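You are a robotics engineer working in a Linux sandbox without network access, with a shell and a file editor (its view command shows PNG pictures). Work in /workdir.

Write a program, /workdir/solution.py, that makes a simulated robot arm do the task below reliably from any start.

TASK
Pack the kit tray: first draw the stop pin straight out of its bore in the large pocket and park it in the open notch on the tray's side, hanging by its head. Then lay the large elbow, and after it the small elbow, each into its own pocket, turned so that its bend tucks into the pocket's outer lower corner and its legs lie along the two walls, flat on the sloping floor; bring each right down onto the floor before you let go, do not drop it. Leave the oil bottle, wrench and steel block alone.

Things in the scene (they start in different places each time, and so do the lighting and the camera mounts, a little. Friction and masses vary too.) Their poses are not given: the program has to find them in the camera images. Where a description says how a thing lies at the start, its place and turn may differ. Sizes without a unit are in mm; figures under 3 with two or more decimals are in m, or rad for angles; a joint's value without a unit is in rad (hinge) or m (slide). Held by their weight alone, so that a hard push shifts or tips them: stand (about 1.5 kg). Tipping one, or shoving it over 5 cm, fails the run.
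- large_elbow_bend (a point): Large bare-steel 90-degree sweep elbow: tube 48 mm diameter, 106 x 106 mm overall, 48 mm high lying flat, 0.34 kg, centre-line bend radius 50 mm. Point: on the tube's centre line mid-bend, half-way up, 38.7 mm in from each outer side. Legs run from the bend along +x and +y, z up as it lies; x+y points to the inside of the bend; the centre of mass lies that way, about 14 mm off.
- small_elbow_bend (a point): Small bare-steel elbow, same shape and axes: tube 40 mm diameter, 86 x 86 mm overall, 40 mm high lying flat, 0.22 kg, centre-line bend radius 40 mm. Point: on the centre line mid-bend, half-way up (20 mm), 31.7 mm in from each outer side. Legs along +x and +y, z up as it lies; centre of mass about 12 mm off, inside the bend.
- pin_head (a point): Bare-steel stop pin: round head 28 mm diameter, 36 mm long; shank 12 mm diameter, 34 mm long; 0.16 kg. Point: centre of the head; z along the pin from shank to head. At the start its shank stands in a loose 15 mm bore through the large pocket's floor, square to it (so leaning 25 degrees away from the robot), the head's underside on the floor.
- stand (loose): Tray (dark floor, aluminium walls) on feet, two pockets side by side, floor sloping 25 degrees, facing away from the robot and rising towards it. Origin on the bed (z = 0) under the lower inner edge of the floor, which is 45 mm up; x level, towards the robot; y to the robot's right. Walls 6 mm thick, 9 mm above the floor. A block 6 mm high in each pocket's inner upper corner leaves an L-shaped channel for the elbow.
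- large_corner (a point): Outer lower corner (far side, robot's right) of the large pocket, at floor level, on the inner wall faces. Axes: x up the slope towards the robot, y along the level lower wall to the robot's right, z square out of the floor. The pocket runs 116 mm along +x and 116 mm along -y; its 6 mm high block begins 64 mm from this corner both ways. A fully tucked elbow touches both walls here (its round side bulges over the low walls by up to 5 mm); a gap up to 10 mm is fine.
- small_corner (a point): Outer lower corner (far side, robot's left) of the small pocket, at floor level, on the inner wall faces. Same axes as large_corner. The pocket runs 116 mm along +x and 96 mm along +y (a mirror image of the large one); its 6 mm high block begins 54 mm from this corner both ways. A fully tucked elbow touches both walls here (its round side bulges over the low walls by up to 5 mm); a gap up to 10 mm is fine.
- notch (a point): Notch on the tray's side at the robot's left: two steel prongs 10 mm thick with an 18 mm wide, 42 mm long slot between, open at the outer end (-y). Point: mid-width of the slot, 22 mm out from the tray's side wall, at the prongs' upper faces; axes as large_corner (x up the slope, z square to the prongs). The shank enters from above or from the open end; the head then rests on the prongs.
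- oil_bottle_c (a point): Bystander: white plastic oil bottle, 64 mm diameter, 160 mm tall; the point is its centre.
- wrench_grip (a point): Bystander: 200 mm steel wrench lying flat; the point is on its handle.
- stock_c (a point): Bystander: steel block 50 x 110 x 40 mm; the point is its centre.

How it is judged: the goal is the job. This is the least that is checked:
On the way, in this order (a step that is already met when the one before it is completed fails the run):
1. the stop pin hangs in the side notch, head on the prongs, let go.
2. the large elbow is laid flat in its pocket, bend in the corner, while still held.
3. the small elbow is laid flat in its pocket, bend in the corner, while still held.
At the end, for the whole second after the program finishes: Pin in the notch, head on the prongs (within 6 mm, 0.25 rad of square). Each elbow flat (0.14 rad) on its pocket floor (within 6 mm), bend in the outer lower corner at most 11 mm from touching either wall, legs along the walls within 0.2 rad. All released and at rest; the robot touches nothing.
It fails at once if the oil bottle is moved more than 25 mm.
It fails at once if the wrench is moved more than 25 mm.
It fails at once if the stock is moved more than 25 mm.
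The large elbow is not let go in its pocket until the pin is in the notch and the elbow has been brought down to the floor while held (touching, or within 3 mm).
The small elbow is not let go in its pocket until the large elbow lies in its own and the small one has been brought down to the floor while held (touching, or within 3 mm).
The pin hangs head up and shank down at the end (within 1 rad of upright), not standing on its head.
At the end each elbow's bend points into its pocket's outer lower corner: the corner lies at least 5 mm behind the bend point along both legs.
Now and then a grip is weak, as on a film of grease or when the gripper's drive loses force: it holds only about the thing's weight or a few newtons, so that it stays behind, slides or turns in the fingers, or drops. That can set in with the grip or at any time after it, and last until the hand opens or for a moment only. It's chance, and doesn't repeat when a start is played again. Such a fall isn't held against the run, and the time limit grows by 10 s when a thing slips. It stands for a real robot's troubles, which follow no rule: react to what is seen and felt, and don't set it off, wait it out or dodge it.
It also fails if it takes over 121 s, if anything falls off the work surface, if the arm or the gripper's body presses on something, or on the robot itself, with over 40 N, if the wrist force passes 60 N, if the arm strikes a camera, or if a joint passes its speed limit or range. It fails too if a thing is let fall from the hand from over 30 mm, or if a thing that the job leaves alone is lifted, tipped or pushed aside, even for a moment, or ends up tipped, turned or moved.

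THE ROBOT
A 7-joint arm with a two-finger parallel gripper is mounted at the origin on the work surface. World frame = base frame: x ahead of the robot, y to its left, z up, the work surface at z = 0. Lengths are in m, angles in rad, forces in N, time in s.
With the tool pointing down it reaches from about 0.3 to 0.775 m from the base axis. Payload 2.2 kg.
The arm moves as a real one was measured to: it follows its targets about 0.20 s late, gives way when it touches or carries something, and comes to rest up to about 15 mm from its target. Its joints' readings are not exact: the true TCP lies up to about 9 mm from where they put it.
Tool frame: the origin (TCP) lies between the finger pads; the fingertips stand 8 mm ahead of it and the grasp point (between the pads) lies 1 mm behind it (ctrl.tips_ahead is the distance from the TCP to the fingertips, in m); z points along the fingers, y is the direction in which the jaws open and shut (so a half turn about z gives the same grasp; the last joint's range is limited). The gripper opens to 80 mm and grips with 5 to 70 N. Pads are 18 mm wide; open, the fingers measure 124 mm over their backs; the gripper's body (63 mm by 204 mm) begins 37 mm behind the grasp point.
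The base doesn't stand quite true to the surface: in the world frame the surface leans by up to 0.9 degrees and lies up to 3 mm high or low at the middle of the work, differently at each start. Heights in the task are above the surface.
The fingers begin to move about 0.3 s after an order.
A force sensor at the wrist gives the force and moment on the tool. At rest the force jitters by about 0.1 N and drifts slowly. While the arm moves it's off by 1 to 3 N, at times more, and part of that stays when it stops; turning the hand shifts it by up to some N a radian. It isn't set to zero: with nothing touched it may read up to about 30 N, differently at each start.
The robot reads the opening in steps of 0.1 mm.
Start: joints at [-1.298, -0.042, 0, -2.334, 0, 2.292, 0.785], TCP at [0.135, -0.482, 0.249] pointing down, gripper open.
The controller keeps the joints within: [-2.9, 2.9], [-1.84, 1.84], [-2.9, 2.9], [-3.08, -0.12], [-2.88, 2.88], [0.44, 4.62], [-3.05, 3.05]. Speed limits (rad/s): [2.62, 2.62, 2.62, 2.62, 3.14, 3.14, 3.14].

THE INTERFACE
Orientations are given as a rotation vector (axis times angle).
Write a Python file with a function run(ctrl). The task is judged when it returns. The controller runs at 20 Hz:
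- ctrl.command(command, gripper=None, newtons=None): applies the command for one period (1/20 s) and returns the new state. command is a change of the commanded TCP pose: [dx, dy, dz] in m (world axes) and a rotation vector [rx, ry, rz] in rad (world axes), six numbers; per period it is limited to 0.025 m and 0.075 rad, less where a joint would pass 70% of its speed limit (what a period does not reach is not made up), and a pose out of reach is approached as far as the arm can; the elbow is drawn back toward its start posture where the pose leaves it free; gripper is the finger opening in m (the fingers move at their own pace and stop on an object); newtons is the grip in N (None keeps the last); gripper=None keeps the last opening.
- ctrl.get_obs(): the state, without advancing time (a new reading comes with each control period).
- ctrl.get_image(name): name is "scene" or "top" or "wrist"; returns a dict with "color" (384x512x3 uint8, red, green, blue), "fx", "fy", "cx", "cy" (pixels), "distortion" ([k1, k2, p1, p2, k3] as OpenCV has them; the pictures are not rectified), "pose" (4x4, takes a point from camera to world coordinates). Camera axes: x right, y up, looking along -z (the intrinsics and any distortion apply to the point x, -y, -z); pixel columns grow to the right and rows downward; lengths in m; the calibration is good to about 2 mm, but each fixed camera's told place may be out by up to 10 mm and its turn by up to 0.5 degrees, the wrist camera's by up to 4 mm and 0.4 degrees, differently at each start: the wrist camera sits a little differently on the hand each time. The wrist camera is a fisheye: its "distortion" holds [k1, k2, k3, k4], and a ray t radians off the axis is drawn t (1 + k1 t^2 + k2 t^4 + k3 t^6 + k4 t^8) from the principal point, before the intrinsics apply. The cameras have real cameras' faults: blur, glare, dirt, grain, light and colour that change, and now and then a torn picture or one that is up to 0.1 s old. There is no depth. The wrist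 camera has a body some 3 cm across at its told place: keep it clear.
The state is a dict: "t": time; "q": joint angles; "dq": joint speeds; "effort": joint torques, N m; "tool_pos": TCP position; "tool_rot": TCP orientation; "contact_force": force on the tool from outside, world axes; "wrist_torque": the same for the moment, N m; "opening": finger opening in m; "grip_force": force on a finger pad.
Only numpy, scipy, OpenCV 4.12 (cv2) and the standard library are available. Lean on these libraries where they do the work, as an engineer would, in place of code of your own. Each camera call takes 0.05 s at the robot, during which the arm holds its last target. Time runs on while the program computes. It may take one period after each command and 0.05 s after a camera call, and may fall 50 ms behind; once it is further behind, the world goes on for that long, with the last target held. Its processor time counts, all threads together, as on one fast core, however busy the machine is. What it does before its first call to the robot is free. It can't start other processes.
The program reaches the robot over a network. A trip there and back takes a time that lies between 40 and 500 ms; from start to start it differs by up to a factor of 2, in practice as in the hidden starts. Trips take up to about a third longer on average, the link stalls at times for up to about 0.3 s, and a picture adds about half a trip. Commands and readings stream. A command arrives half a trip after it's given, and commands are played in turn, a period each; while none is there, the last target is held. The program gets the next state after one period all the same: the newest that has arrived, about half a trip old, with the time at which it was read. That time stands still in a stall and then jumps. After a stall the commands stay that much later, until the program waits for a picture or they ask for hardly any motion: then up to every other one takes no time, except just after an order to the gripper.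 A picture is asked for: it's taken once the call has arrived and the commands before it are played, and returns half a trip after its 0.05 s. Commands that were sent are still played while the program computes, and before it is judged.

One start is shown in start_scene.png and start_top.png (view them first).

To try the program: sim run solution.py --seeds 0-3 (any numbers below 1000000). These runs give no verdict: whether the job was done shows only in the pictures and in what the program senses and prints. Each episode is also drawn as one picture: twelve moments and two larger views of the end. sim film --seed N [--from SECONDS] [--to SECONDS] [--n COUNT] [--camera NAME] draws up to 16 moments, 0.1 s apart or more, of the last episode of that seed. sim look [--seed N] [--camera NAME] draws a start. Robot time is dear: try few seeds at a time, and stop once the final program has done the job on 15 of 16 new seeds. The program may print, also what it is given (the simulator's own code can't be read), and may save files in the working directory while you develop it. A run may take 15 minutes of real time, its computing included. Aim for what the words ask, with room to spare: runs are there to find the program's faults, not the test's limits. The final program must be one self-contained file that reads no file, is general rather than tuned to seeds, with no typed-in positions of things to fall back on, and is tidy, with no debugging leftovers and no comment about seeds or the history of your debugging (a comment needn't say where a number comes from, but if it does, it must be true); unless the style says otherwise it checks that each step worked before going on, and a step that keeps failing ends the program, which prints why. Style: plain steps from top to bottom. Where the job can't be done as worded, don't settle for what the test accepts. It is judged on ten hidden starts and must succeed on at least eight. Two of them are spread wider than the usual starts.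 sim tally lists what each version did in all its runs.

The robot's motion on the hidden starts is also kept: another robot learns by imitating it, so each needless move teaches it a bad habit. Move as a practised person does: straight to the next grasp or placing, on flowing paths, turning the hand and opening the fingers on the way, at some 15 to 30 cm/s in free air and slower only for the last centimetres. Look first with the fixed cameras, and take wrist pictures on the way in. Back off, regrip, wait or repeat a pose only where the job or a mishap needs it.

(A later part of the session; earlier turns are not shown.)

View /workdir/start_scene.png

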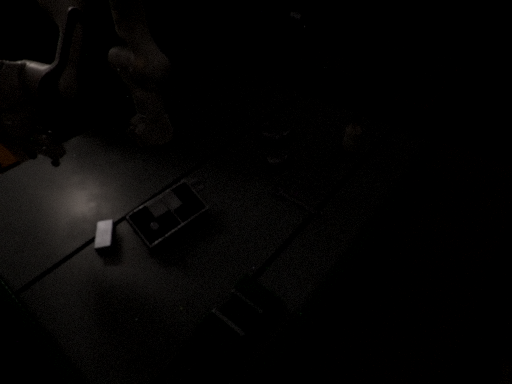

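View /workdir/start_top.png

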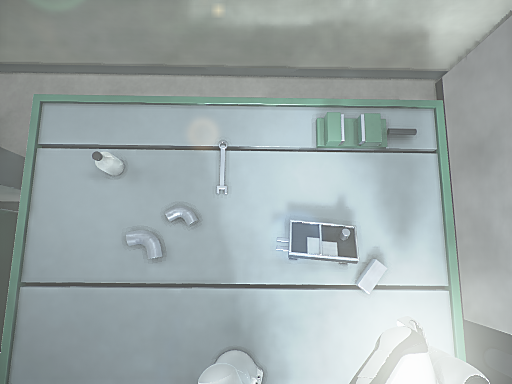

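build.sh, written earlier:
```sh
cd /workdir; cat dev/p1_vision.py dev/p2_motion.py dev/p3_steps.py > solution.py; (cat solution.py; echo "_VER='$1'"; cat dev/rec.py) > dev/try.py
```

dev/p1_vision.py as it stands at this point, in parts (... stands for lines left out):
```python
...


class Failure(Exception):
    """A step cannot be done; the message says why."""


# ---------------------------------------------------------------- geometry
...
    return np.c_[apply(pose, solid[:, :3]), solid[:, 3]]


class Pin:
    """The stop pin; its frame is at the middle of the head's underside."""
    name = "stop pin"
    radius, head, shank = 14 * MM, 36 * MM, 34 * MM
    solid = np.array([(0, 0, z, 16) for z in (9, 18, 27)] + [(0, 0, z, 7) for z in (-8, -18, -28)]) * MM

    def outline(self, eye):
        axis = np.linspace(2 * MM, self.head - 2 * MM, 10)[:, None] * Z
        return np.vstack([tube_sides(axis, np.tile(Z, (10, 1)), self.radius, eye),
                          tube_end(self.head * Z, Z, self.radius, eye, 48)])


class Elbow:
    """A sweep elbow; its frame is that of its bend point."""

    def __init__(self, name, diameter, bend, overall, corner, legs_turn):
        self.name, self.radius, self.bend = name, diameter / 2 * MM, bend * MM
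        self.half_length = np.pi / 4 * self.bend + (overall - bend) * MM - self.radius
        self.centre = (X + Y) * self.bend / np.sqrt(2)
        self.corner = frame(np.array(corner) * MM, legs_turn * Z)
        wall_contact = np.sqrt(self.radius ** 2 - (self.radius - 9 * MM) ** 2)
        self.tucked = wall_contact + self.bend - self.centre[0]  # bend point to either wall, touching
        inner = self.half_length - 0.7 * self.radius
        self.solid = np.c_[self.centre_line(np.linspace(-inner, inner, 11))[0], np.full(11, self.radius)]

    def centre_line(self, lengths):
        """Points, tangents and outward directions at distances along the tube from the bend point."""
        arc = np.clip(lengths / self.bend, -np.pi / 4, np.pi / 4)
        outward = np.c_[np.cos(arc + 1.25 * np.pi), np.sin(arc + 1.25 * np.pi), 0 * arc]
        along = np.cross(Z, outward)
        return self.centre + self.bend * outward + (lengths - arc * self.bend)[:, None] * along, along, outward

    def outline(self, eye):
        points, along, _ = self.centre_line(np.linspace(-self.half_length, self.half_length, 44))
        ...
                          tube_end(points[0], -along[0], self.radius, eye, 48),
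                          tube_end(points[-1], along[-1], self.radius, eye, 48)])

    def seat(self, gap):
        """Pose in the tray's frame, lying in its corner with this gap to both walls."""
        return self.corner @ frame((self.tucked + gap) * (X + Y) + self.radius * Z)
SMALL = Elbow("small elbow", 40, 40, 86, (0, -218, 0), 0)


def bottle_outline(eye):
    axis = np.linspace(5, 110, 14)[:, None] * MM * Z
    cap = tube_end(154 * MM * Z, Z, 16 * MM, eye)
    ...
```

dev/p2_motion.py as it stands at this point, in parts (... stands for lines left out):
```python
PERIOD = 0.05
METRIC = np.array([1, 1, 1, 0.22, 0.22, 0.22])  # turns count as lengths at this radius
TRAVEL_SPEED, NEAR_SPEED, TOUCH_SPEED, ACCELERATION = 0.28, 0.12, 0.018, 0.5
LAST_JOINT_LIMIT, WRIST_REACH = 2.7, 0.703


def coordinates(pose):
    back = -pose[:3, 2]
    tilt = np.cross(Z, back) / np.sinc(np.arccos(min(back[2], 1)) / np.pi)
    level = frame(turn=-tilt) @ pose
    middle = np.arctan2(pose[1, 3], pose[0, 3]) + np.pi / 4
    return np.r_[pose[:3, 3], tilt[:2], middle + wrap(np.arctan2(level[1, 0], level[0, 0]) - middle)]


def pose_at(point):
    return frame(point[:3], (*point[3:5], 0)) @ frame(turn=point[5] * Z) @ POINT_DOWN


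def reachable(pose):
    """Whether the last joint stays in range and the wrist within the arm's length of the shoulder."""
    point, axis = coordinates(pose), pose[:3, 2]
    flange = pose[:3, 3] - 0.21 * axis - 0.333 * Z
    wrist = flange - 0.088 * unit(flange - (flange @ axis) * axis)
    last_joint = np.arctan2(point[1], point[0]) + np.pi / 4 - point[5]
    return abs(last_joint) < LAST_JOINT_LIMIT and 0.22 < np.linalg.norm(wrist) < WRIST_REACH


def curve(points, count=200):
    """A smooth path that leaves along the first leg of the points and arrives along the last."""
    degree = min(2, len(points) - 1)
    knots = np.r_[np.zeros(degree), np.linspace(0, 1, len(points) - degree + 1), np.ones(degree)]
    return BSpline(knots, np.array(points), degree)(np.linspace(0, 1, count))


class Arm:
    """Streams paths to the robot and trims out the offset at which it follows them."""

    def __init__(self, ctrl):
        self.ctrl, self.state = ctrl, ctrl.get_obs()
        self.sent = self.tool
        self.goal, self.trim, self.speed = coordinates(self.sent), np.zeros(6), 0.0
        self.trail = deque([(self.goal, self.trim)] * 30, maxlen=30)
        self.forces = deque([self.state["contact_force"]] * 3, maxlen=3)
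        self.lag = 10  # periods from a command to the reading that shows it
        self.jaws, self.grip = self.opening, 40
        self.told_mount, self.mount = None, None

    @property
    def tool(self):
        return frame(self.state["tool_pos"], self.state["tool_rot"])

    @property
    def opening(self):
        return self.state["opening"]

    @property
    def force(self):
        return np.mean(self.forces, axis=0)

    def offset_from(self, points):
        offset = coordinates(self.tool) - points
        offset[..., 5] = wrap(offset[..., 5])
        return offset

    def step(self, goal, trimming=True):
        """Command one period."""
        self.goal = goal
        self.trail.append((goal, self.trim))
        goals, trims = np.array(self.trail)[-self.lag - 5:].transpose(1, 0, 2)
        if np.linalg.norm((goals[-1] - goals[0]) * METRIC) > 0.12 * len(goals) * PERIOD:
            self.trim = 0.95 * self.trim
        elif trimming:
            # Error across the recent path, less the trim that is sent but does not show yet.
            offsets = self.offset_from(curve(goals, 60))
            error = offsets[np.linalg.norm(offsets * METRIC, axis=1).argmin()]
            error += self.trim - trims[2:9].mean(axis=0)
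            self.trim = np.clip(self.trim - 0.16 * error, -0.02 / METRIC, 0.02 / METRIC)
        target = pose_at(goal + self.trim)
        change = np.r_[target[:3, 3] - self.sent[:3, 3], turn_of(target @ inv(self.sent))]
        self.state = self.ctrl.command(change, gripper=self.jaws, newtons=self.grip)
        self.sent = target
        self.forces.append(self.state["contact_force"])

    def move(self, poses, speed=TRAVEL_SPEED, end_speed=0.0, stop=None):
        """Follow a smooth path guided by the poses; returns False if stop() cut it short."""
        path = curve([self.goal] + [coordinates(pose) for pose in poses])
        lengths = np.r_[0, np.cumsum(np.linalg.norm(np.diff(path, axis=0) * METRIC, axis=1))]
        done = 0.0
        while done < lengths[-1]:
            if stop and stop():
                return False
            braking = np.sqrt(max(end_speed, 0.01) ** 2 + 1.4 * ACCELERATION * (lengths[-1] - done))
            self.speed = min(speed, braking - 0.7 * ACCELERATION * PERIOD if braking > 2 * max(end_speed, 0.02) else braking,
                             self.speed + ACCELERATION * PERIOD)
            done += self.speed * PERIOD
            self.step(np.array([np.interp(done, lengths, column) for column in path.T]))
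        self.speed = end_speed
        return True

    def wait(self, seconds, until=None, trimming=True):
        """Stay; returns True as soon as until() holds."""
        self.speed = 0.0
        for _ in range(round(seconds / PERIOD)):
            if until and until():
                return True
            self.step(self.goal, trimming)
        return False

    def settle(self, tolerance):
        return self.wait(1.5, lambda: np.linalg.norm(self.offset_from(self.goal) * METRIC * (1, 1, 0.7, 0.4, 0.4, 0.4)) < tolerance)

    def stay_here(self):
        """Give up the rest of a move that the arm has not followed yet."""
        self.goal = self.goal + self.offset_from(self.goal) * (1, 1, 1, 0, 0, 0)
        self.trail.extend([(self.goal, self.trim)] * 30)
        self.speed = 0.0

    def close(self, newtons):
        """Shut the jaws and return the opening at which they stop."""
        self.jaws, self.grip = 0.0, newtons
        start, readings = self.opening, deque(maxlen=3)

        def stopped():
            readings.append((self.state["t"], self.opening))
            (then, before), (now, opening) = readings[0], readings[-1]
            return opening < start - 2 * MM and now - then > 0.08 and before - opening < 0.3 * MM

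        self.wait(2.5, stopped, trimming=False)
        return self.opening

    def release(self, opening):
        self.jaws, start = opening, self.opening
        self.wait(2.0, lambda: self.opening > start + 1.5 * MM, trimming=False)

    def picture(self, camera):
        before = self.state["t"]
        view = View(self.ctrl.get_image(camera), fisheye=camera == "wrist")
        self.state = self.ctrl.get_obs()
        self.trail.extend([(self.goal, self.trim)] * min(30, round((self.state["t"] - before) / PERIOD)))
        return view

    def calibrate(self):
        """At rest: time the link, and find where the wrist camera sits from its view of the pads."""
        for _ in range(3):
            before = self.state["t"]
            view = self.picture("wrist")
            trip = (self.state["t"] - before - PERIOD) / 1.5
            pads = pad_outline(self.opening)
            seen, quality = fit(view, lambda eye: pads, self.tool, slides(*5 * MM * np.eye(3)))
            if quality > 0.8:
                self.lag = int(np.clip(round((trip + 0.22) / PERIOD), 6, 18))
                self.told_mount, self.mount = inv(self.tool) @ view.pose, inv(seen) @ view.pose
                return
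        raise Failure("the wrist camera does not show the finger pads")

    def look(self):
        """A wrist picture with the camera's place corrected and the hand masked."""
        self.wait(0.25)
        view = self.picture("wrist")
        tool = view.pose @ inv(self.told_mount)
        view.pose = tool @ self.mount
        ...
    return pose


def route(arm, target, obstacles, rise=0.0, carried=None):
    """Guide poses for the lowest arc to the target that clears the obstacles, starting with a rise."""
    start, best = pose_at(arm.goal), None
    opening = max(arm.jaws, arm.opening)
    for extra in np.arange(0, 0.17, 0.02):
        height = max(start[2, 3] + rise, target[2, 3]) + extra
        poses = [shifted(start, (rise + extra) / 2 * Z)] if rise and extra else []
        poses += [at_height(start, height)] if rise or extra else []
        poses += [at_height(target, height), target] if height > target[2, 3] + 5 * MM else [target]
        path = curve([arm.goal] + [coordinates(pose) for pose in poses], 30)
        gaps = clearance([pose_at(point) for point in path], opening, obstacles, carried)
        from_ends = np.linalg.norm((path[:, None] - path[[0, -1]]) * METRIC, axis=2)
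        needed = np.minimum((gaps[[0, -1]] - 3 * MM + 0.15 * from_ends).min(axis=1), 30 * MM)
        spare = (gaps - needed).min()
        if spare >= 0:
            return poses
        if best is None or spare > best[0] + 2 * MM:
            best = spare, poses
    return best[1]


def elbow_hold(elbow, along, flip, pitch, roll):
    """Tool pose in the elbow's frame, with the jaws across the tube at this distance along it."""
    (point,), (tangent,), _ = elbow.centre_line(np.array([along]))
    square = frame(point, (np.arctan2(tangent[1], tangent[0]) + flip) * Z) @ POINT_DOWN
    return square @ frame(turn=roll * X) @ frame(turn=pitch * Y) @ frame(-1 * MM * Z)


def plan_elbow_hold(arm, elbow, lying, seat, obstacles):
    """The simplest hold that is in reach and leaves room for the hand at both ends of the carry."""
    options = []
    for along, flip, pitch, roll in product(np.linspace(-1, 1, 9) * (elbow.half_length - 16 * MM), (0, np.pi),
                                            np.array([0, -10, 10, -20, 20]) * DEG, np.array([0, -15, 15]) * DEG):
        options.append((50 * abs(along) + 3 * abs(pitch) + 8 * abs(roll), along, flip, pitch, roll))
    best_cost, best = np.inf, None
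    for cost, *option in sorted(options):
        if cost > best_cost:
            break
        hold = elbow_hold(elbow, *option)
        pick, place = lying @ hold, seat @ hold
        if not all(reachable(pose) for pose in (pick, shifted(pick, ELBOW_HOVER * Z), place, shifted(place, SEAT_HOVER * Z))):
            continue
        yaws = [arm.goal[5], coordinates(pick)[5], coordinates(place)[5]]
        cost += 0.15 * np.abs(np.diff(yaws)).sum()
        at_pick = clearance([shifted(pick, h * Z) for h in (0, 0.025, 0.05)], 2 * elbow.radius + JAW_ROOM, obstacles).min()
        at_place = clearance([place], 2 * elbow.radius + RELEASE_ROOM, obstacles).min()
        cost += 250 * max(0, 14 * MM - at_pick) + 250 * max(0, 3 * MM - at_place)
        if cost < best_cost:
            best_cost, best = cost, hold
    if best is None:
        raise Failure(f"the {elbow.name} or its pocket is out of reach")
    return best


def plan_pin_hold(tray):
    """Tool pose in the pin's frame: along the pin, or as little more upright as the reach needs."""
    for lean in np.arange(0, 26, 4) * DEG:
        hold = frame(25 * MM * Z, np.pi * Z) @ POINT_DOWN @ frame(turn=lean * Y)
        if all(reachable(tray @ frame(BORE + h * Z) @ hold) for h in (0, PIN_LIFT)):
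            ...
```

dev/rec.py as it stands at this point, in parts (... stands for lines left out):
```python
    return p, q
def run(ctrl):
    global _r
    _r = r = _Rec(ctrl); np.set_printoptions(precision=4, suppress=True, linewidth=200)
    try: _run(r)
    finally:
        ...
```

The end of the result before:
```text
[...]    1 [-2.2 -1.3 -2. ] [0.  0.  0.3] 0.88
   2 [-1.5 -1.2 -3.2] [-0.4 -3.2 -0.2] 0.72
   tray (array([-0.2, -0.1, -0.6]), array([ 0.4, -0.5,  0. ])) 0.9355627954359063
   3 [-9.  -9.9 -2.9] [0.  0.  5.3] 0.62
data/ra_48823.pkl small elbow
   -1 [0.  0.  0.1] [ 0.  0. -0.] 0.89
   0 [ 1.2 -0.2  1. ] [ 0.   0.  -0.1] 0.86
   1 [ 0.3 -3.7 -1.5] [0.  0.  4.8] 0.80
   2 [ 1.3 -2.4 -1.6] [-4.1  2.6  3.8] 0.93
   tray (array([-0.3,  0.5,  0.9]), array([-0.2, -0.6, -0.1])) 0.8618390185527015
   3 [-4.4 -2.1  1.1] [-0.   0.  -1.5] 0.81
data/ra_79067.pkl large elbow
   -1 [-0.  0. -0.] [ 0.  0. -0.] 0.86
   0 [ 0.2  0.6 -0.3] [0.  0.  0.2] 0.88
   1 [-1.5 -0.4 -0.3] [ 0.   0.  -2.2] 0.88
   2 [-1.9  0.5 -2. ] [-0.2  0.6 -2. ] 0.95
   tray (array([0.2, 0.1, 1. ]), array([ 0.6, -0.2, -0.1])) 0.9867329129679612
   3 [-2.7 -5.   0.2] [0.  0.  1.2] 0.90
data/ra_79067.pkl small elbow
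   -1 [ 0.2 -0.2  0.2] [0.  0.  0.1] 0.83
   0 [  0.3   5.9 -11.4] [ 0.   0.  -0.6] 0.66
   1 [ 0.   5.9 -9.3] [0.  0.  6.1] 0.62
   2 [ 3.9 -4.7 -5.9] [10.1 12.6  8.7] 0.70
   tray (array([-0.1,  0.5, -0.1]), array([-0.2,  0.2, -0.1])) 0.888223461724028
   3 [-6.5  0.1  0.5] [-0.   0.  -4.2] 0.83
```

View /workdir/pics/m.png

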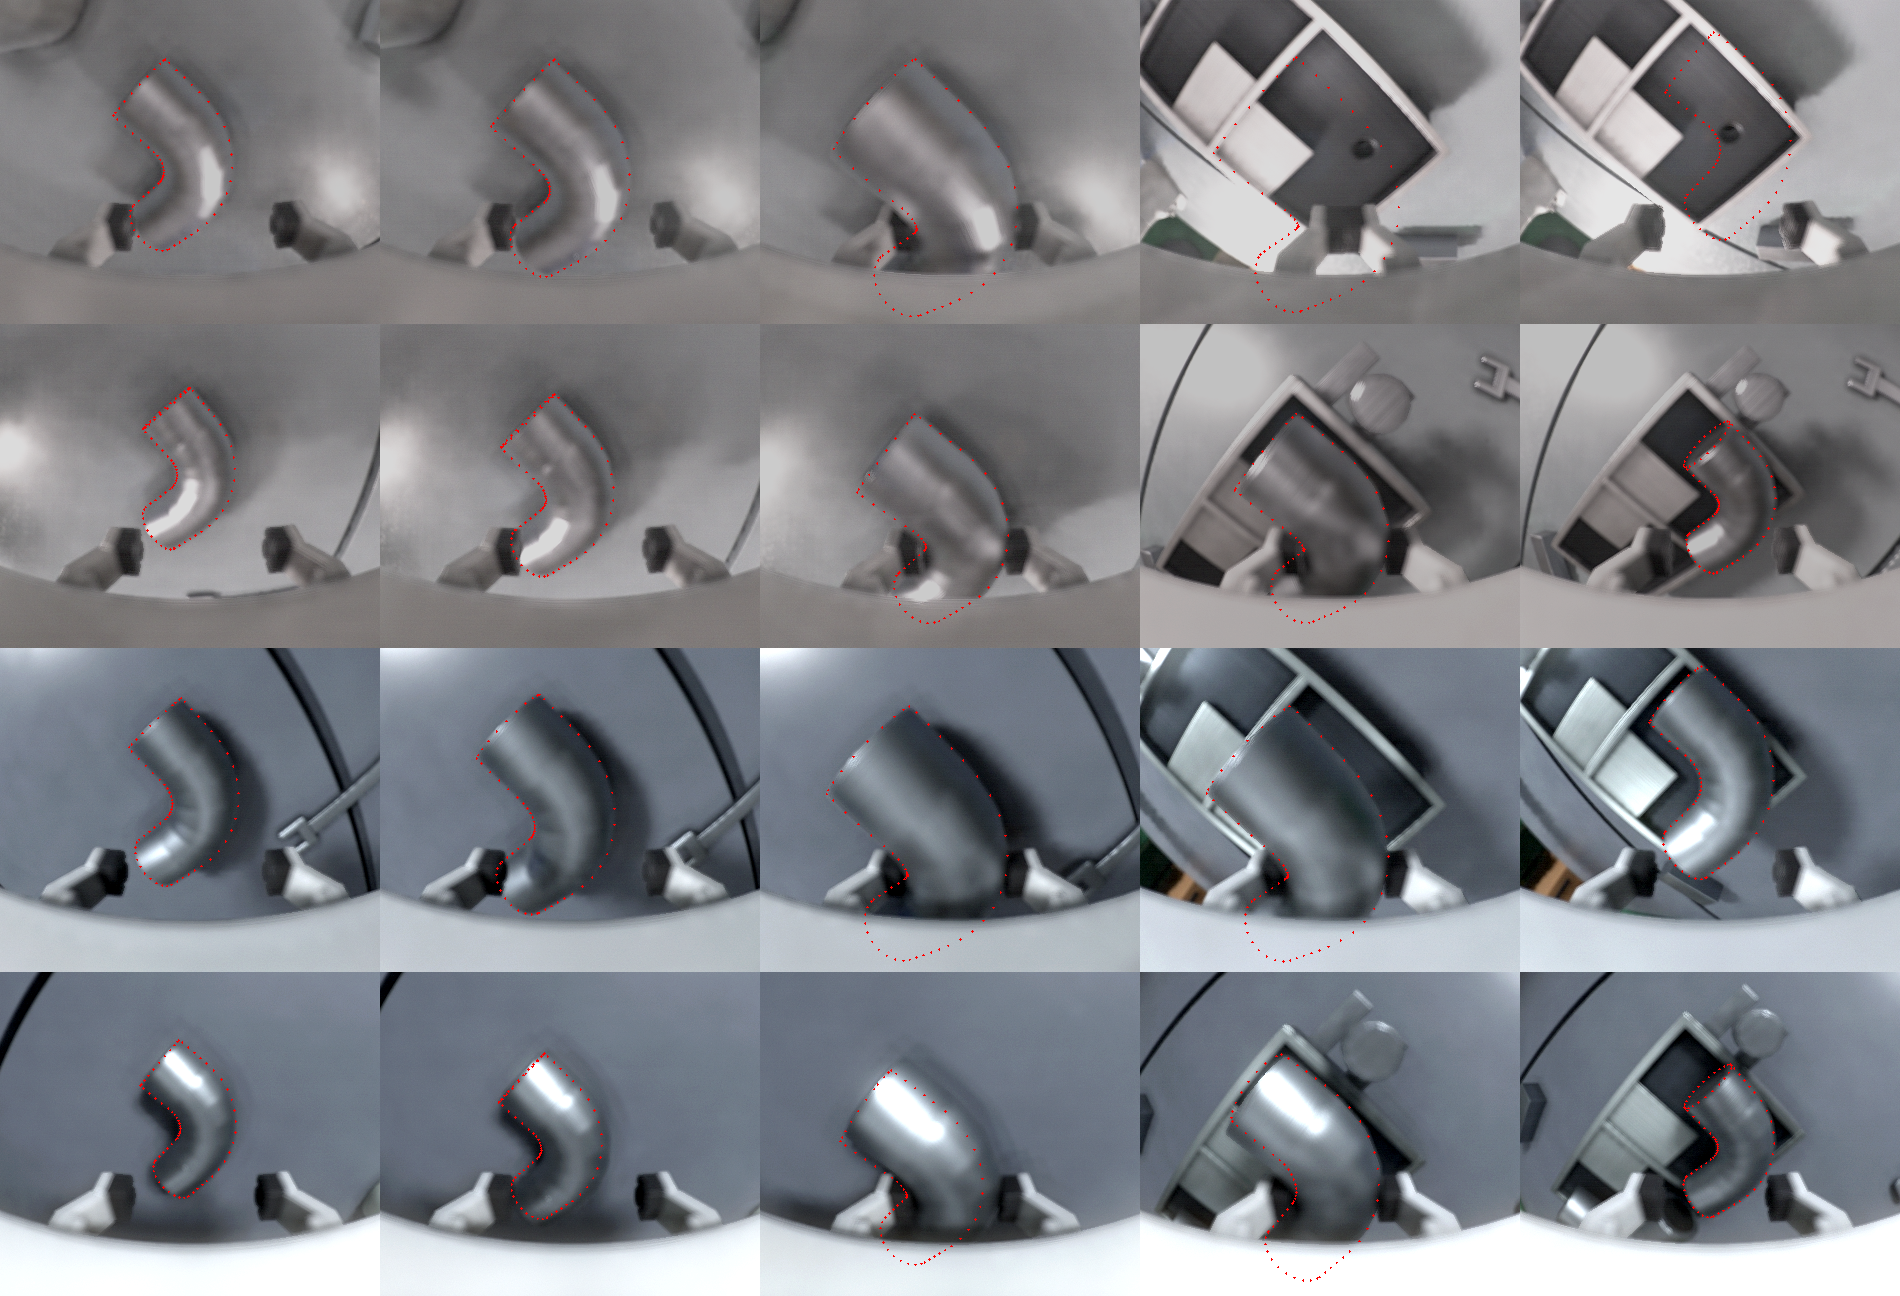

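```bash
cd /workdir; python3 - <<'E'
s=open('dev/p1_vision.py').read()
s=s.replace('''    """A step cannot be done; the message says why."""
''','''    """The job cannot go on; the message says why."""


class Mishap(Exception):
    """A step went wrong in a way that another try may put right."""
''')
a=s.index("class Pin:");b=s.index("class Elbow:")
s=s[:a]+'''class Pin:
    """The stop pin; its frame is at the middle of the head's underside, z towards the top."""
    name, weight, grip = "stop pin", 1.6, 35
    radius, head, shank = 14 * MM, 36 * MM, 34 * MM
    solid = np.array([(0, 0, z, 16) for z in (9, 18, 27)] + [(0, 0, z, 7) for z in (-8, -18, -28)]) * MM
    lying = frame(radius * Z, -np.pi / 2 * Y)  # on its side, x up

    def head_outline(self, eye):
        axis = np.linspace(2 * MM, self.head - 2 * MM, 12)[:, None] * Z
        return np.vstack([tube_sides(axis, np.tile(Z, (12, 1)), self.radius, eye),
                          tube_end(self.head * Z, Z, self.radius, eye, 48)])

    def outline(self, eye):
        axis = np.linspace(-self.shank, -2 * MM, 12)[:, None] * Z
        shank = np.vstack([tube_sides(axis, np.tile(Z, (12, 1)), 6 * MM, eye), tube_end(axis[0], -Z, 6 * MM, eye, 20)])
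        if eye[2] > 0:  # the head hides the part of the shank behind it
            crossing = shank[:, :2] + (eye[:2] - shank[:, :2]) * shank[:, 2:3] / (shank[:, 2:3] - eye[2])
            shank = shank[np.linalg.norm(crossing, axis=1) > self.radius]
        return np.vstack([self.head_outline(eye), tube_end(0 * Z, -Z, self.radius, eye), shank])

    def holds(self):
        """Tool poses in the pin's frame, each with a cost: along the pin, or leaning towards its x."""
        for lean, spin in product(np.r_[0:25:4, 45, 55, 65] * DEG, (0, np.pi)):
            point = (25 * Z if lean < 40 * DEG else 18 * Z + 4 * X) * MM
            yield 3 * lean + 0.5 * (spin == 0), frame(point, lean * Y) @ frame(turn=spin * Z) @ POINT_DOWN

    def seats(self):
        """Poses in the tray's frame, each with a cost; any turn about its own axis will do."""
        return [(abs(spin), frame(NOTCH, spin * Z)) for spin in np.arange(-3, 4) * 30 * DEG]


'''+s[b:]
s=s.replace('''    def __init__(self, name, diameter, bend, overall, corner, legs_turn):
        self.name, self.radius, self.bend = name, diameter / 2 * MM, bend * MM
''','''    grip = 50

    def __init__(self, name, weight, diameter, bend, overall, corner, legs_turn):
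        self.name, self.weight, self.radius, self.bend = name, weight, diameter / 2 * MM, bend * MM
        self.lying = frame(self.radius * Z)
''').replace('''bend point."""

    grip''','''bend point."""
    grip''')
a=s.index("    def seat(self, gap)");b=s.index("def bottle_outline")
s=s[:a]+'''    def holds(self):
        """Tool poses in the elbow's frame, each with a cost: mid-bend and square on is simplest."""
        lengths = np.linspace(-1, 1, 9) * (self.half_length - 16 * MM)
        for length, point, along in zip(lengths, *self.centre_line(lengths)[:2]):
            for flip, pitch, roll in product((0, np.pi), np.r_[-20:21:10] * DEG, np.r_[-15, 0, 15] * DEG):
                square = frame(point, (np.arctan2(along[1], along[0]) + flip) * Z) @ POINT_DOWN
                yield (50 * abs(length) + 3 * abs(pitch) + 8 * abs(roll),
                       square @ frame(turn=roll * X) @ frame(turn=pitch * Y))

    def seats(self):
        """Its pose in the tray's frame, lying in its corner just clear of both walls."""
        return [(0, self.corner @ frame((self.tucked + WALL_GAP) * (X + Y)) @ self.lying)]


WALL_GAP = 4 * MM
PIN = Pin()
LARGE = Elbow("large elbow", 3.3, 48, 50, 106, (0, 0, 0), -np.pi / 2)
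SMALL = Elbow("small elbow", 2.2, 40, 40, 86, (0, -218, 0), 0)


'''+s[b:]
open('dev/p1_vision.py','w').write(s)

s=open('dev/p2_motion.py').read()
s=s.replace('''LAST_JOINT_LIMIT, WRIST_REACH = 2.7, 0.703
''','''LAST_JOINT_LIMIT, WRIST_REACH = 2.7, 0.703

# The arm's links (length, twist, offset), and a model of how it yields, matched to recorded motion:
# springs and dampers at the joints and at the flange, and dry friction in the joints.
LINKS = [frame(a * X, twist * DEG * X) @ frame(d * Z) for a, twist, d in
         [(0, 0, 0.333), (0, -90, 0), (0, 90, 0.316), (0.0825, 90, 0), (-0.0825, -90, 0.384), (0, 90, 0), (0.088, 90, 0)]]
JOINT_SPRING, FLANGE_SPRING = np.diag([40, 30, 50, 25, 35, 25, 10]), np.diag([400, 400, 400, 15, 15, 15])
JOINT_DAMPER, FLANGE_DAMPER = np.diag([4, 6, 5, 5, 3, 2, 1]), np.diag([37, 37, 37, 2, 2, 2])
FRICTION = np.array([0.45, 1.15, 0.25, 0.8, 1.0, 0.5, 0.4])


def twist(to, start):
    return np.r_[to[:3, 3] - start[:3, 3], turn_of(to @ inv(start))]


def lead(joints, error, velocity, load):
    """How far to command beyond the wanted pose to make up for friction, uneven drag and a load."""
    link, axes, origins = np.eye(4), [], []
    for fixed, angle in zip(LINKS, joints):
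        link = link @ fixed @ frame(turn=angle * Z)
        axes.append(link[:3, 2])
        origins.append(link[:3, 3])
    flange, tool = (np.c_[np.cross(axes, apply(link, ahead * Z) - origins), axes].T for ahead in (0.107, 0.21))
    to_joints = np.linalg.pinv(tool, rcond=0.01)
    rates = to_joints @ velocity
    torque = (FRICTION * np.tanh(to_joints @ error / 0.008 + rates / 0.02) + load * tool[2]
              + (flange.T @ FLANGE_DAMPER @ flange + JOINT_DAMPER) @ rates)
    return tool @ np.linalg.solve(flange.T @ FLANGE_SPRING @ flange + JOINT_SPRING, torque) - 0.15 * velocity
''')
s=s.replace('''    """Whether the last joint stays in range and the wrist within the arm's length of the shoulder."""''','''    """Whether the last joint is in range, the wrist within reach, and the hand's body off the table."""''')
s=s.replace('''    return abs(last_joint) < LAST_JOINT_LIMIT and 0.22 < np.linalg.norm(wrist) < WRIST_REACH
''','''    lowest = pose[2, 3] + (hand_boxes(0)[4:] * pose[2, :3]).min(axis=1).sum(axis=1).min()
    return abs(last_joint) < LAST_JOINT_LIMIT and 0.22 < np.linalg.norm(wrist) < WRIST_REACH and lowest > 15 * MM
''')
a=s.index("class Arm:");b=s.index("    def picture(")
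s=s[:a]+'''class Arm:
    """Streams paths to the robot, making up for the offset at which it follows them."""

    def __init__(self, ctrl):
        self.ctrl, self.state = ctrl, ctrl.get_obs()
        self.sent = self.tool
        self.goal, self.speed = coordinates(self.sent), 0.0
        self.trim, self.lead = np.zeros(6), np.zeros(6)
        self.trail = deque([self.goal] * 30, maxlen=30)
        self.readings = deque([self.state] * 5, maxlen=5)
        self.lag = 10  # periods from a command to the reading that shows it
        self.jaws, self.grip, self.held = self.opening, 40, None
        self.told_mount, self.mount = None, None

    @property
    def tool(self):
        return frame(self.state["tool_pos"], self.state["tool_rot"])

    @property
    def opening(self):
        return self.state["opening"]

    @property
    def force(self):
        return np.mean([reading["contact_force"] for reading in self.readings][-3:], axis=0)

    def is_still(self, speed):
        first = self.readings[0]
        span = self.state["t"] - first["t"]
        return span > 0.12 and np.linalg.norm(self.state["tool_pos"] - first["tool_pos"]) < speed * span

    def offset_from(self, points):
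        offset = coordinates(self.tool) - points
        offset[..., 5] = wrap(offset[..., 5])
        return offset

    def step(self, goal, trimming=True):
        """Command one period."""
        wanted = pose_at(goal)
        velocity = twist(wanted, pose_at(self.goal)) / PERIOD
        self.goal = goal
        self.trail.append(goal)
        recent = np.array(self.trail)[-self.lag - 5:]
        if np.linalg.norm((recent[-1] - recent[0]) * METRIC) > NEAR_SPEED * len(recent) * PERIOD:
            self.trim = 0.95 * self.trim
        elif trimming:  # take out what error is left across the recent path
            offsets = self.offset_from(curve(recent, 60)) * METRIC
            error = np.clip(offsets[np.linalg.norm(offsets, axis=1).argmin()], -4 * MM, 4 * MM)
            self.trim = np.clip(self.trim * METRIC - 0.04 * error, -12 * MM, 12 * MM) / METRIC
        load = self.held.weight if self.held else 0
        self.lead += 0.6 * (lead(self.state["q"], twist(wanted, self.tool), velocity, load) - self.lead)
        target = pose_at(goal + self.trim)
        target = frame(target[:3, 3] + self.lead[:3], self.lead[3:]) @ shifted(target, -target[:3, 3])
        change = twist(target, self.sent)
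        change /= max(1, np.linalg.norm(change[:3]) / 0.024, np.linalg.norm(change[3:]) / 0.073)
        self.state = self.ctrl.command(change, gripper=self.jaws, newtons=self.grip)
        self.sent = frame(self.sent[:3, 3] + change[:3], change[3:]) @ shifted(self.sent, -self.sent[:3, 3])
        self.readings.append(self.state)

    def check_grip(self):
        """If the jaws have shut on nothing, brake and report the loss."""
        if self.held and self.opening < 2 * self.held.radius - 7 * MM:
            thing, self.held, self.lost_at = self.held, None, self.state["tool_pos"]
            stride = self.trail[-1] - self.trail[-2]
            for share in np.linspace(0.8, 0.2, 4):
                self.step(self.goal + share * stride)
            self.speed = 0.0
            raise Mishap(f"the {thing.name} slipped from the fingers")

    def move(self, poses, speed=TRAVEL_SPEED, end_speed=0.0, stop=None):
        """Follow a smooth path guided by the poses; returns False if stop() cut it short."""
        path = curve([self.goal] + [coordinates(pose) for pose in poses])
        lengths = np.r_[0, np.cumsum(np.linalg.norm(np.diff(path, axis=0) * METRIC, axis=1))]
        done = 0.0
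        while done < lengths[-1]:
            if stop and stop():
                self.speed = 0.0
                return False
            left = lengths[-1] - done
            braking = min(np.sqrt(end_speed ** 2 + 1.4 * ACCELERATION * left), max(end_speed, 0.015) + 4.5 * left)
            self.speed = min(speed, braking, self.speed + ACCELERATION * PERIOD)
            done += self.speed * PERIOD
            self.step(np.array([np.interp(done, lengths, column) for column in path.T]))
            self.check_grip()
        self.speed = end_speed
        return True

    def wait(self, seconds, until=None, trimming=True):
        """Stay; returns True as soon as until() holds."""
        self.speed = 0.0
        for _ in range(round(seconds / PERIOD)):
            if until and until():
                return True
            self.step(self.goal, trimming)
            self.check_grip()
        return False

    def ease_off(self):
        """Take back the part of the command that something has kept the arm from following."""
        start, offset = self.goal, self.offset_from(self.goal) * (1, 1, 1, 0, 0, 0)
        for share in (0.3, 0.6, 0.85):
            self.step(start + share * offset, trimming=False)

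    def close_on(self, thing):
        """Shut the jaws; the thing is held if they stop at its width."""
        self.jaws, self.grip, start = 0.0, thing.grip, self.opening

        def stopped():
            first = self.readings[-3]
            return (self.opening < start - 2 * MM and self.state["t"] - first["t"] > 0.08
                    and first["opening"] - self.opening < 0.3 * MM)

        self.wait(2.5, stopped, trimming=False)
        if abs(self.opening - 2 * thing.radius) > 4.5 * MM:
            width = self.opening
            self.open_to(start)
            raise Mishap(f"the jaws shut to {width / MM:.0f} mm, which is not the {thing.name}")
        self.held = thing

    def open_to(self, opening):
        self.jaws, self.held, start = opening, None, self.opening
        self.ease_off()
        self.wait(2.0, lambda: self.opening > start + 1.5 * MM, trimming=False)

'''+s[b:]
s=s.replace("self.trail.extend([(self.goal, self.trim)] * min(30, round((self.state[\"t\"] - before) / PERIOD)))","self.trail.extend([self.goal] * min(30, round((self.state[\"t\"] - before) / PERIOD)))\n        self.readings.extend([self.state] * 5)")
s=s.replace("self.wait(0.25)\n        view","self.wait(0.15)\n        view")
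a=s.index("def route(")
s=s[:a]+'''def route(arm, target, obstacles, rise=0.0, carried=None):
    """Guide poses for the lowest arc to the target that clears the obstacles, starting with a rise."""
    start, best = pose_at(arm.goal), None
    opening = max(arm.jaws, arm.opening)
    for first, last in sorted(product(np.arange(5) * 35 * MM, repeat=2), key=sum):
        poses = []
        if rise + first:
            top = max(start[2, 3] + rise, target[2, 3] - 50 * MM) + first
            poses += [shifted(start, (rise + first) / 3 * Z), at_height(start, top)]
        if last or rise:
            poses += [at_height(target, target[2, 3] + last + rise / 2)]
        poses += [target]
        path = curve([arm.goal] + [coordinates(pose) for pose in poses], 30)
        gaps = clearance([pose_at(point) for point in path], opening, obstacles, carried)
        from_ends = np.linalg.norm((path[:, None] - path[[0, -1]]) * METRIC, axis=2)
        needed = np.minimum((gaps[[0, -1]] - 4 * MM + 0.1 * from_ends).min(axis=1), 25 * MM)
        spare = (gaps - needed).min()
        if spare >= 0:
            return poses
        if best is None or spare > best[0] + 2 * MM:
            best = spare, poses
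    return best[1]


HOVER, PIN_LIFT, SEAT_HOVER = 65 * MM, 50 * MM, 45 * MM
JAW_ROOM, RELEASE_ROOM = 22 * MM, 12 * MM


def plan_hold(arm, scene, thing):
    """The simplest hold and seat that are in reach and leave room for the hand at both ends."""
    pose, obstacles, normal = scene.poses[thing], scene.obstacles(thing), scene.tray[:3, 2]
    best_cost, best = np.inf, None
    for cost, hold, seat in OPTIONS[thing]:
        if cost > best_cost:
            break
        pick, place = pose @ hold, scene.tray @ seat @ hold
        if thing is PIN:
            lifted = [shifted(pick, PIN_LIFT * (normal if scene.pin_stands() else Z)), shifted(place, PIN_LIFT * normal)]
        else:
            lifted = [shifted(pick, SEAT_HOVER * Z), shifted(place, SEAT_HOVER * Z)]
        if not all(map(reachable, [pick, place] + lifted)):
            continue
        cost += 0.15 * np.abs(np.diff([arm.goal[5], coordinates(pick)[5], coordinates(place)[5]])).sum()
        way_in = [pick, shifted(pick, 25 * MM * Z), lifted[0]]
        cost += 250 * max(0, 14 * MM - clearance(way_in, 2 * thing.radius + JAW_ROOM, obstacles[0]).min())
        cost += 250 * max(0, -clearance(way_in, 2 * thing.radius + JAW_ROOM, obstacles[1]).min())
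        cost += 250 * max(0, 2 * MM - clearance([place], 2 * thing.radius + RELEASE_ROOM, np.vstack(obstacles)).min())
        if cost < best_cost:
            best_cost, best = cost, (hold, seat)
    if best is None:
        raise Failure(f"the {thing.name} or its place in the tray is out of reach")
    return best


OPTIONS = {thing: sorted(((a + b, hold, seat) for (a, hold), (b, seat) in product(thing.holds(), thing.seats())),
                         key=lambda option: option[0]) for thing in (PIN, LARGE, SMALL)}
'''
s=s.replace('''        way_in = [pick, shifted(pick, 25 * MM * Z), lifted[0]]
        cost += 250 * max(0, 14 * MM - clearance(way_in, 2 * thing.radius + JAW_ROOM, obstacles[0]).min())
        cost += 250 * max(0, -clearance(way_in, 2 * thing.radius + JAW_ROOM, obstacles[1]).min())
        cost += 250 * max(0, 2 * MM - clearance([place], 2 * thing.radius + RELEASE_ROOM, np.vstack(obstacles)).min())
''','''        at_pick = clearance([pick, shifted(pick, 25 * MM * Z), lifted[0]], 2 * thing.radius + JAW_ROOM, obstacles).min()
        at_place = clearance([place], 2 * thing.radius + RELEASE_ROOM, obstacles).min()
        cost += 250 * (max(0, room - at_pick) + max(0, 2 * MM - at_place))
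''').replace("    best_cost, best = np.inf, None\n    for cost, hold","    room = 2 * MM if scene.on_tray(pose) else 14 * MM  # places on the tray are known more closely\n    best_cost, best = np.inf, None\n    for cost, hold")
open('dev/p2_motion.py','w').write(s)
E
cat > dev/p3_steps.py <<'E'


# ---------------------------------------------------------------- where things are

class Scene:
    """The poses of the tray, the bottle and the three things to be moved, as last seen."""

    def __init__(self, arm):
        for _ in range(3):
            view = arm.picture("top")
            self.tray, tray_score = find_tray(view)
            middle = apply(self.tray, TRAY_MIDDLE)
            self.bottle, bottle_quality = find_bottle(view, near((0, 0), 0.95) & ~near(middle, 0.14))
            free = near((0, 0), 0.82) & ~near(middle, 0.12) & ~near(self.bottle[:2, 3], 0.05)
            self.poses, elbow_score = find_elbows(view, (LARGE, SMALL), free)
            self.poses[PIN] = self.tray @ frame(BORE)
            self.matched = False
            print('survey %.2f %.2f %.2f' % (tray_score, bottle_quality, elbow_score))  # DEV
            if tray_score > 0.85 and bottle_quality > 0.75 and elbow_score > 0.85:
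                return
        raise Failure("the top camera does not show the tray, the bottle and both elbows")

    def obstacles(self, leaving_out=None):
        return np.vstack([placed(TRAY_SOLID, self.tray), placed(BOTTLE_SOLID, self.bottle)]
                         + [placed(thing.solid, pose) for thing, pose in self.poses.items() if thing is not leaving_out])

    def on_tray(self, pose):
        x, y, z = apply(inv(self.tray), pose[:3, 3]) / MM
        return -10 < x < 126 and -270 < y < 10 and z > -10

    def pin_stands(self):
        return self.poses[PIN][:3, 2] @ self.tray[:3, 2] > 0.9

    def measure_tray(self, view):
        """Refit the tray in a wrist picture. The first fit also carries the top camera's finds along."""
        guess = self.tray
        if not self.matched:
            freedoms = slides(30 * MM * X, 30 * MM * Y, 20 * MM * Z) + turns(TRAY_MIDDLE, 3 * DEG * Z)
            guess = fit(view, tray_outline, guess, freedoms, searches=3)[0]
        tray, quality = fit(view, tray_outline, guess, slides(*6 * MM * np.eye(3)) + turns(TRAY_MIDDLE, *1.5 * DEG * np.eye(3)))
        print('tray %.2f' % quality, (apply(inv(self.tray) @ tray, TRAY_MIDDLE) - TRAY_MIDDLE) / MM, turn_of(inv(self.tray) @ tray) / DEG)  # DEV
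        if quality < 0.7:
            return False
        offset = 0 * Z if self.matched else apply(tray, TRAY_MIDDLE) - apply(self.tray, TRAY_MIDDLE)
        self.poses = {thing: tray @ inv(self.tray) @ pose if self.on_tray(pose) else shifted(pose, offset)
                      for thing, pose in self.poses.items()}
        self.tray, self.bottle, self.matched = tray, shifted(self.bottle, offset), True
        return True


def tray_outline(eye):
    return TRAY_OUTLINE


def look_at_tray(arm, scene, hold=None):
    """A wrist picture in which the tray has been measured."""
    for _ in range(3):
        view = arm.look()
        clear = view.hidden.copy()
        for thing, pose in scene.poses.items():
            if thing is arm.held:
                view.hide_solid(placed(thing.solid, view.tool @ inv(hold)))
            elif scene.matched and scene.on_tray(pose):
                view.hide_solid(placed(thing.solid, pose))
        if scene.measure_tray(view):
            view.hidden = clear
            return view
    raise Failure("the wrist camera does not show the tray")


def find_again(arm, scene, thing, place):
    arm.jaws = 0.08
    lookout = frame(place * (1, 1, 0), arm.goal[5] * Z) @ POINT_DOWN
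    arm.move(route(arm, at_height(lookout, 0.2), scene.obstacles(thing)))
    view = arm.look()
    arm.ctrl.note(lost=thing.name, tray=scene.tray, poses={k.name: v for k, v in scene.poses.items()})
    if thing is not PIN:
        poses, score = find_elbows(view, (thing,), near(place, 0.15))
        print('again', score, poses[thing][:3, 3] - scene.poses[thing][:3, 3])
        scene.poses.update(poses)


# ---------------------------------------------------------------- the steps

def grasp(arm, thing, pick, upward):
    """Come down over the thing and shut the jaws on it."""
    rest = arm.force

    def bumped():
        return (arm.force - rest) @ upward > 6

    def arrived():
        offset = twist(pick, arm.tool)[:3]
        return bumped() or (abs(offset @ upward) < 6 * MM and np.linalg.norm(np.cross(offset, upward)) < 2.5 * MM)

    arm.move([shifted(pick, 35 * MM * upward), pick], NEAR_SPEED, stop=bumped)
    arm.wait(1.2, arrived)
    if bumped() and twist(arm.tool, pick)[:3] @ upward > 8 * MM:
        arm.ease_off()
        raise Mishap(f"the fingers met something on the way down to the {thing.name}")
    arm.close_on(thing)
    print('grasp t=%.1f %.1f' % (arm.state['t'], arm.opening / MM), (inv(pick) @ arm.tool)[:3, 3] / MM)  # DEV


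def touch_down(arm, place, upward):
    """Lower the held thing until it rests on something; returns how far above its place that is."""
    rest = arm.force

    def resting():
        push = (arm.force - rest) @ upward
        blocked = (arm.state["tool_pos"] - arm.trail[-arm.lag][:3]) @ upward > 2 * MM
        return push > 7 or (push > 2 and blocked and arm.is_still(0.006))

    touched = (not arm.move([shifted(place, 28 * MM * upward), shifted(place, 4 * MM * upward)], NEAR_SPEED, TOUCH_SPEED, resting)
               or not arm.move([shifted(place, -8 * MM * upward)], TOUCH_SPEED, TOUCH_SPEED, resting)
               or arm.wait(arm.lag * PERIOD + 0.1, resting, trimming=False)
               or not arm.move([shifted(place, -22 * MM * upward)], TOUCH_SPEED, TOUCH_SPEED, resting)
               or arm.wait(1.0, resting, trimming=False))
    print('down t=%.1f' % arm.state['t'], touched, (inv(place) @ arm.tool)[:3, 3] / MM, turn_of(inv(place) @ arm.tool) / DEG, (arm.force - rest) @ upward)  # DEV
    return twist(arm.tool, place)[:3] @ upward


def park_pin(arm, scene):
    hold, seat = plan_hold(arm, scene, PIN)
    normal = scene.tray[:3, 2]
    arm.jaws = 2 * PIN.radius + JAW_ROOM
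    arm.move(route(arm, at_height(shifted(scene.poses[PIN] @ hold, HOVER * normal), 0), scene.obstacles()))
    view = look_at_tray(arm, scene)
    normal = scene.tray[:3, 2]
    pin, quality = fit(view, PIN.head_outline, scene.poses[PIN], slides(3 * MM * X, 3 * MM * Y), searches=1)
    print('pin %.2f' % quality, (inv(scene.tray) @ pin)[:3, 3] / MM, hold[:3, 2])  # DEV
    pick = pin @ hold
    grasp(arm, PIN, pick, normal)
    arm.move([shifted(pick, 36 * MM * normal)], 0.08, 0.08)
    place = scene.tray @ seat @ hold
    arm.move([at_height(shifted(pick, 64 * MM * normal), 0), shifted(place, 64 * MM * normal), shifted(place, PIN_LIFT * normal)])
    view = look_at_tray(arm, scene, hold)
    arm.ctrl.note(pinhold=hold)  # DEV
    place, normal = scene.tray @ seat @ hold, scene.tray[:3, 2]
    arm.move([shifted(place, 40 * MM * normal)], NEAR_SPEED)
    arm.wait(1.2, lambda: np.linalg.norm(np.cross(twist(place, arm.tool)[:3], normal)) < 1.5 * MM)
    touch_down(arm, place, normal)
    arm.open_to(2 * PIN.radius + RELEASE_ROOM)
    scene.poses[PIN] = scene.tray @ seat
    arm.move([shifted(place, 45 * MM * normal)])
    view = look_at_tray(arm, scene)
    pin, quality = fit(view, PIN.head_outline, scene.poses[PIN], slides(8 * MM * X, 8 * MM * Y))
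    print('parked %.2f' % quality, ((inv(scene.tray) @ pin)[:3, 3] - NOTCH) / MM)  # DEV


def lay_elbow(arm, scene, elbow):
    hold, seat = plan_hold(arm, scene, elbow)
    print('hold', hold[:3, 3] / MM, hold[:3, 2])  # DEV
    arm.jaws = 2 * elbow.radius + JAW_ROOM
    arm.move(route(arm, at_height(shifted(scene.poses[elbow] @ hold, HOVER * Z), 0), scene.obstacles()))
    view = arm.look()
    freedoms = slides(12 * MM * X, 12 * MM * Y, 6 * MM * Z) + turns(0 * X, 12 * DEG * Z)
    lying, quality = fit(view, elbow.outline, scene.poses[elbow], freedoms, searches=3)
    print('elbow %.2f' % quality, (lying[:3, 3] - scene.poses[elbow][:3, 3]) / MM)  # DEV
    arm.ctrl.note(elbow=elbow.name, guess=scene.poses[elbow], hold=hold, lying=lying)  # DEV
    scene.poses[elbow] = lying
    arm.move([shifted(lying @ hold, 40 * MM * Z)], NEAR_SPEED); arm.look()  # DEV
    grasp(arm, elbow, lying @ hold, Z)
    arm.look()  # DEV
    hover = shifted(scene.tray @ seat @ hold, SEAT_HOVER * Z)
    arm.move(route(arm, hover, scene.obstacles(elbow), 50 * MM, placed(elbow.solid, inv(hold))))
    view = look_at_tray(arm, scene, hold)
    place, normal = scene.tray @ seat @ hold, scene.tray[:3, 2]
    touch_down(arm, place, normal)
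    arm.open_to(2 * elbow.radius + RELEASE_ROOM)
    scene.poses[elbow] = scene.tray @ seat
    arm.move([shifted(place, 20 * MM * normal), at_height(place, place[2, 3] + HOVER)])
    view = look_at_tray(arm, scene)
    laid, quality = fit(view, elbow.outline, scene.poses[elbow], slides(8 * MM * X, 8 * MM * Y, 3 * MM * Z) + turns(0 * X, 10 * DEG * Z), 3)
    print('laid %.2f' % quality, (inv(scene.poses[elbow]) @ laid)[:3, 3] / MM, turn_of(inv(scene.poses[elbow]) @ laid) / DEG)  # DEV


def run(ctrl):
    arm = Arm(ctrl)
    scene = Scene(arm)
    arm.calibrate()
    for thing in (PIN, LARGE, SMALL):
        for _ in range(3):
            try:
                park_pin(arm, scene) if thing is PIN else lay_elbow(arm, scene, thing)
                break
            except Mishap as mishap:
                print(arm.state['t'], mishap)
                find_again(arm, scene, thing, getattr(arm, 'lost_at', arm.state['tool_pos']))
E
sed -i 's/precision=4, suppress/precision=1, suppress/' dev/rec.py
sh dev/build.sh b; time sim run dev/try.py --seeds 2-3
```

```text
seed 2: ran (43.88 s, 1.47 s of it while the program computed)
  peaks (forces smoothed over 0.04 s; joint_speed as a share of its limit): {'wrist_N': 16.3, 'joint_speed': 0.42}
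  printed:
    survey 1.50 1.00 1.00
    tray 0.94 [-0.2 10.4  0.2] [ 1.   0.6 -1.5]
    pin 0.88 [ 36.8 -39.2   0. ] [ 0.  0. -1.]
    grasp t=7.1 27.3 [ 1.  -0.8  2. ]
    tray 0.94 [ 3.2 -1.7  4.8] [-0.8  0.4  0.4]
    down t=12.2 True [1.1 1.2 2.5] [-0.2  0.4  0.2] 4.483362329124241
    tray 0.96 [0.1 0.2 0. ] [-0.1 -0.  -0. ]
    parked 0.75 [-5.   1.7  0. ]
    hold [-0.  0.  0.] [-0. -0. -1.]
    elbow 0.71 [4.8 8.1 5.3]
    grasp t=19.6 48.2 [-0.3  0.7  2.1]
    tray 0.99 [-2.7  2.3 -4.5] [ 0.5  0.4 -0.1]
    down t=25.9 True [1.3 1.3 4.2] [-0.2  0.1 -0.1] 2.306189934586508
    tray 0.98 [-0.3  0.  -0.1] [ 0.2 -0.3  0. ]
    laid 0.86 [-0.2 -6.4  0.7] [0.  0.  3.4]
    hold [-0.  0.  0.] [ 0.  0. -1.]
    elbow 0.59 [-3.7  9.4 -6.1]
    grasp t=33.9 40.0 [-0.4 -0.7 -1.9]
    tray 0.96 [ 2.5 -2.5  3.1] [-0.5 -0.6 -0.1]
    down t=40.5 True [ 0.4 -1.8  9. ] [ 0.5  0.5 -0.1] 6.066866152204007
    tray 0.96 [-0.5  1.  -0.1] [0.3 0.3 0. ]
    laid 0.75 [-10.    2.5   1.6] [ 0.  -0.  -6.2]
    key 23058
seed 3: ran (43.24 s, 0.59 s of it while the program computed)
  peaks (forces smoothed over 0.04 s; joint_speed as a share of its limit): {'wrist_N': 5.0, 'joint_speed': 0.36}
  printed:
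    survey 1.70 0.99 1.54
    tray 0.95 [-6.9  2.7  2.1] [ 0.9  0.8 -1.4]
    pin 0.78 [ 37.8 -39.1  -0. ] [ 0.  0. -1.]
    grasp t=6.3 27.3 [ 1.4 -0.6  1.7]
    tray 0.94 [ 1.7 -1.8  4. ] [-0.5  0.7  0.4]
    down t=11.2 True [-0.   0.3  3. ] [-0.1  0.3  0.2] 2.711404550840625
    tray 0.96 [ 0.2 -0.   0. ] [ 0.   0.3 -0. ]
    parked 0.70 [-1.7  3.9  0. ]
    hold [-0.  0.  0.] [-0. -0. -1.]
    elbow 0.75 [-3.   3.9 -3.3]
    grasp t=19.3 48.3 [-0.4  0.3  2.2]
    tray 0.99 [-0.7  2.4 -3.7] [ 0.2 -0.3 -0.1]
    down t=26.7 True [1.5 1.4 8.9] [-0.1  0.2 -0.1] 4.734150620167908
    tray 0.93 [-0.1 -0.2 -0.6] [ 0.2 -0.1 -0. ]
    laid 0.91 [-1.6 -5.6  1. ] [0.  0.  1.9]
    hold [-0.  0.  0.] [ 0.  0. -1.]
    elbow 0.65 [-3.7  3.8  3.5]
    grasp t=34.5 40.8 [-0.8  0.5  1.9]
    tray 0.97 [ 0.9 -1.7  3. ] [-0.8 -0.7  0. ]
    down t=39.8 True [ 1.5 -1.7  5.3] [ 0.5 -0.3 -0.1] 3.202630828224
    tray 0.98 [-0.7  0.8  0.1] [ 0.7  0.7 -0. ]
    laid 0.78 [-7.4  2.2 -0.5] [-0.  -0.  -7.6]
    key 68557
seed 2 drawn, picture: /workdir/pics/film_7_2.png
seed 3 drawn, picture: /workdir/pics/film_7_3.png
2 run

real	1m35.091s
user	0m0.043s
sys	0m0.000s
```

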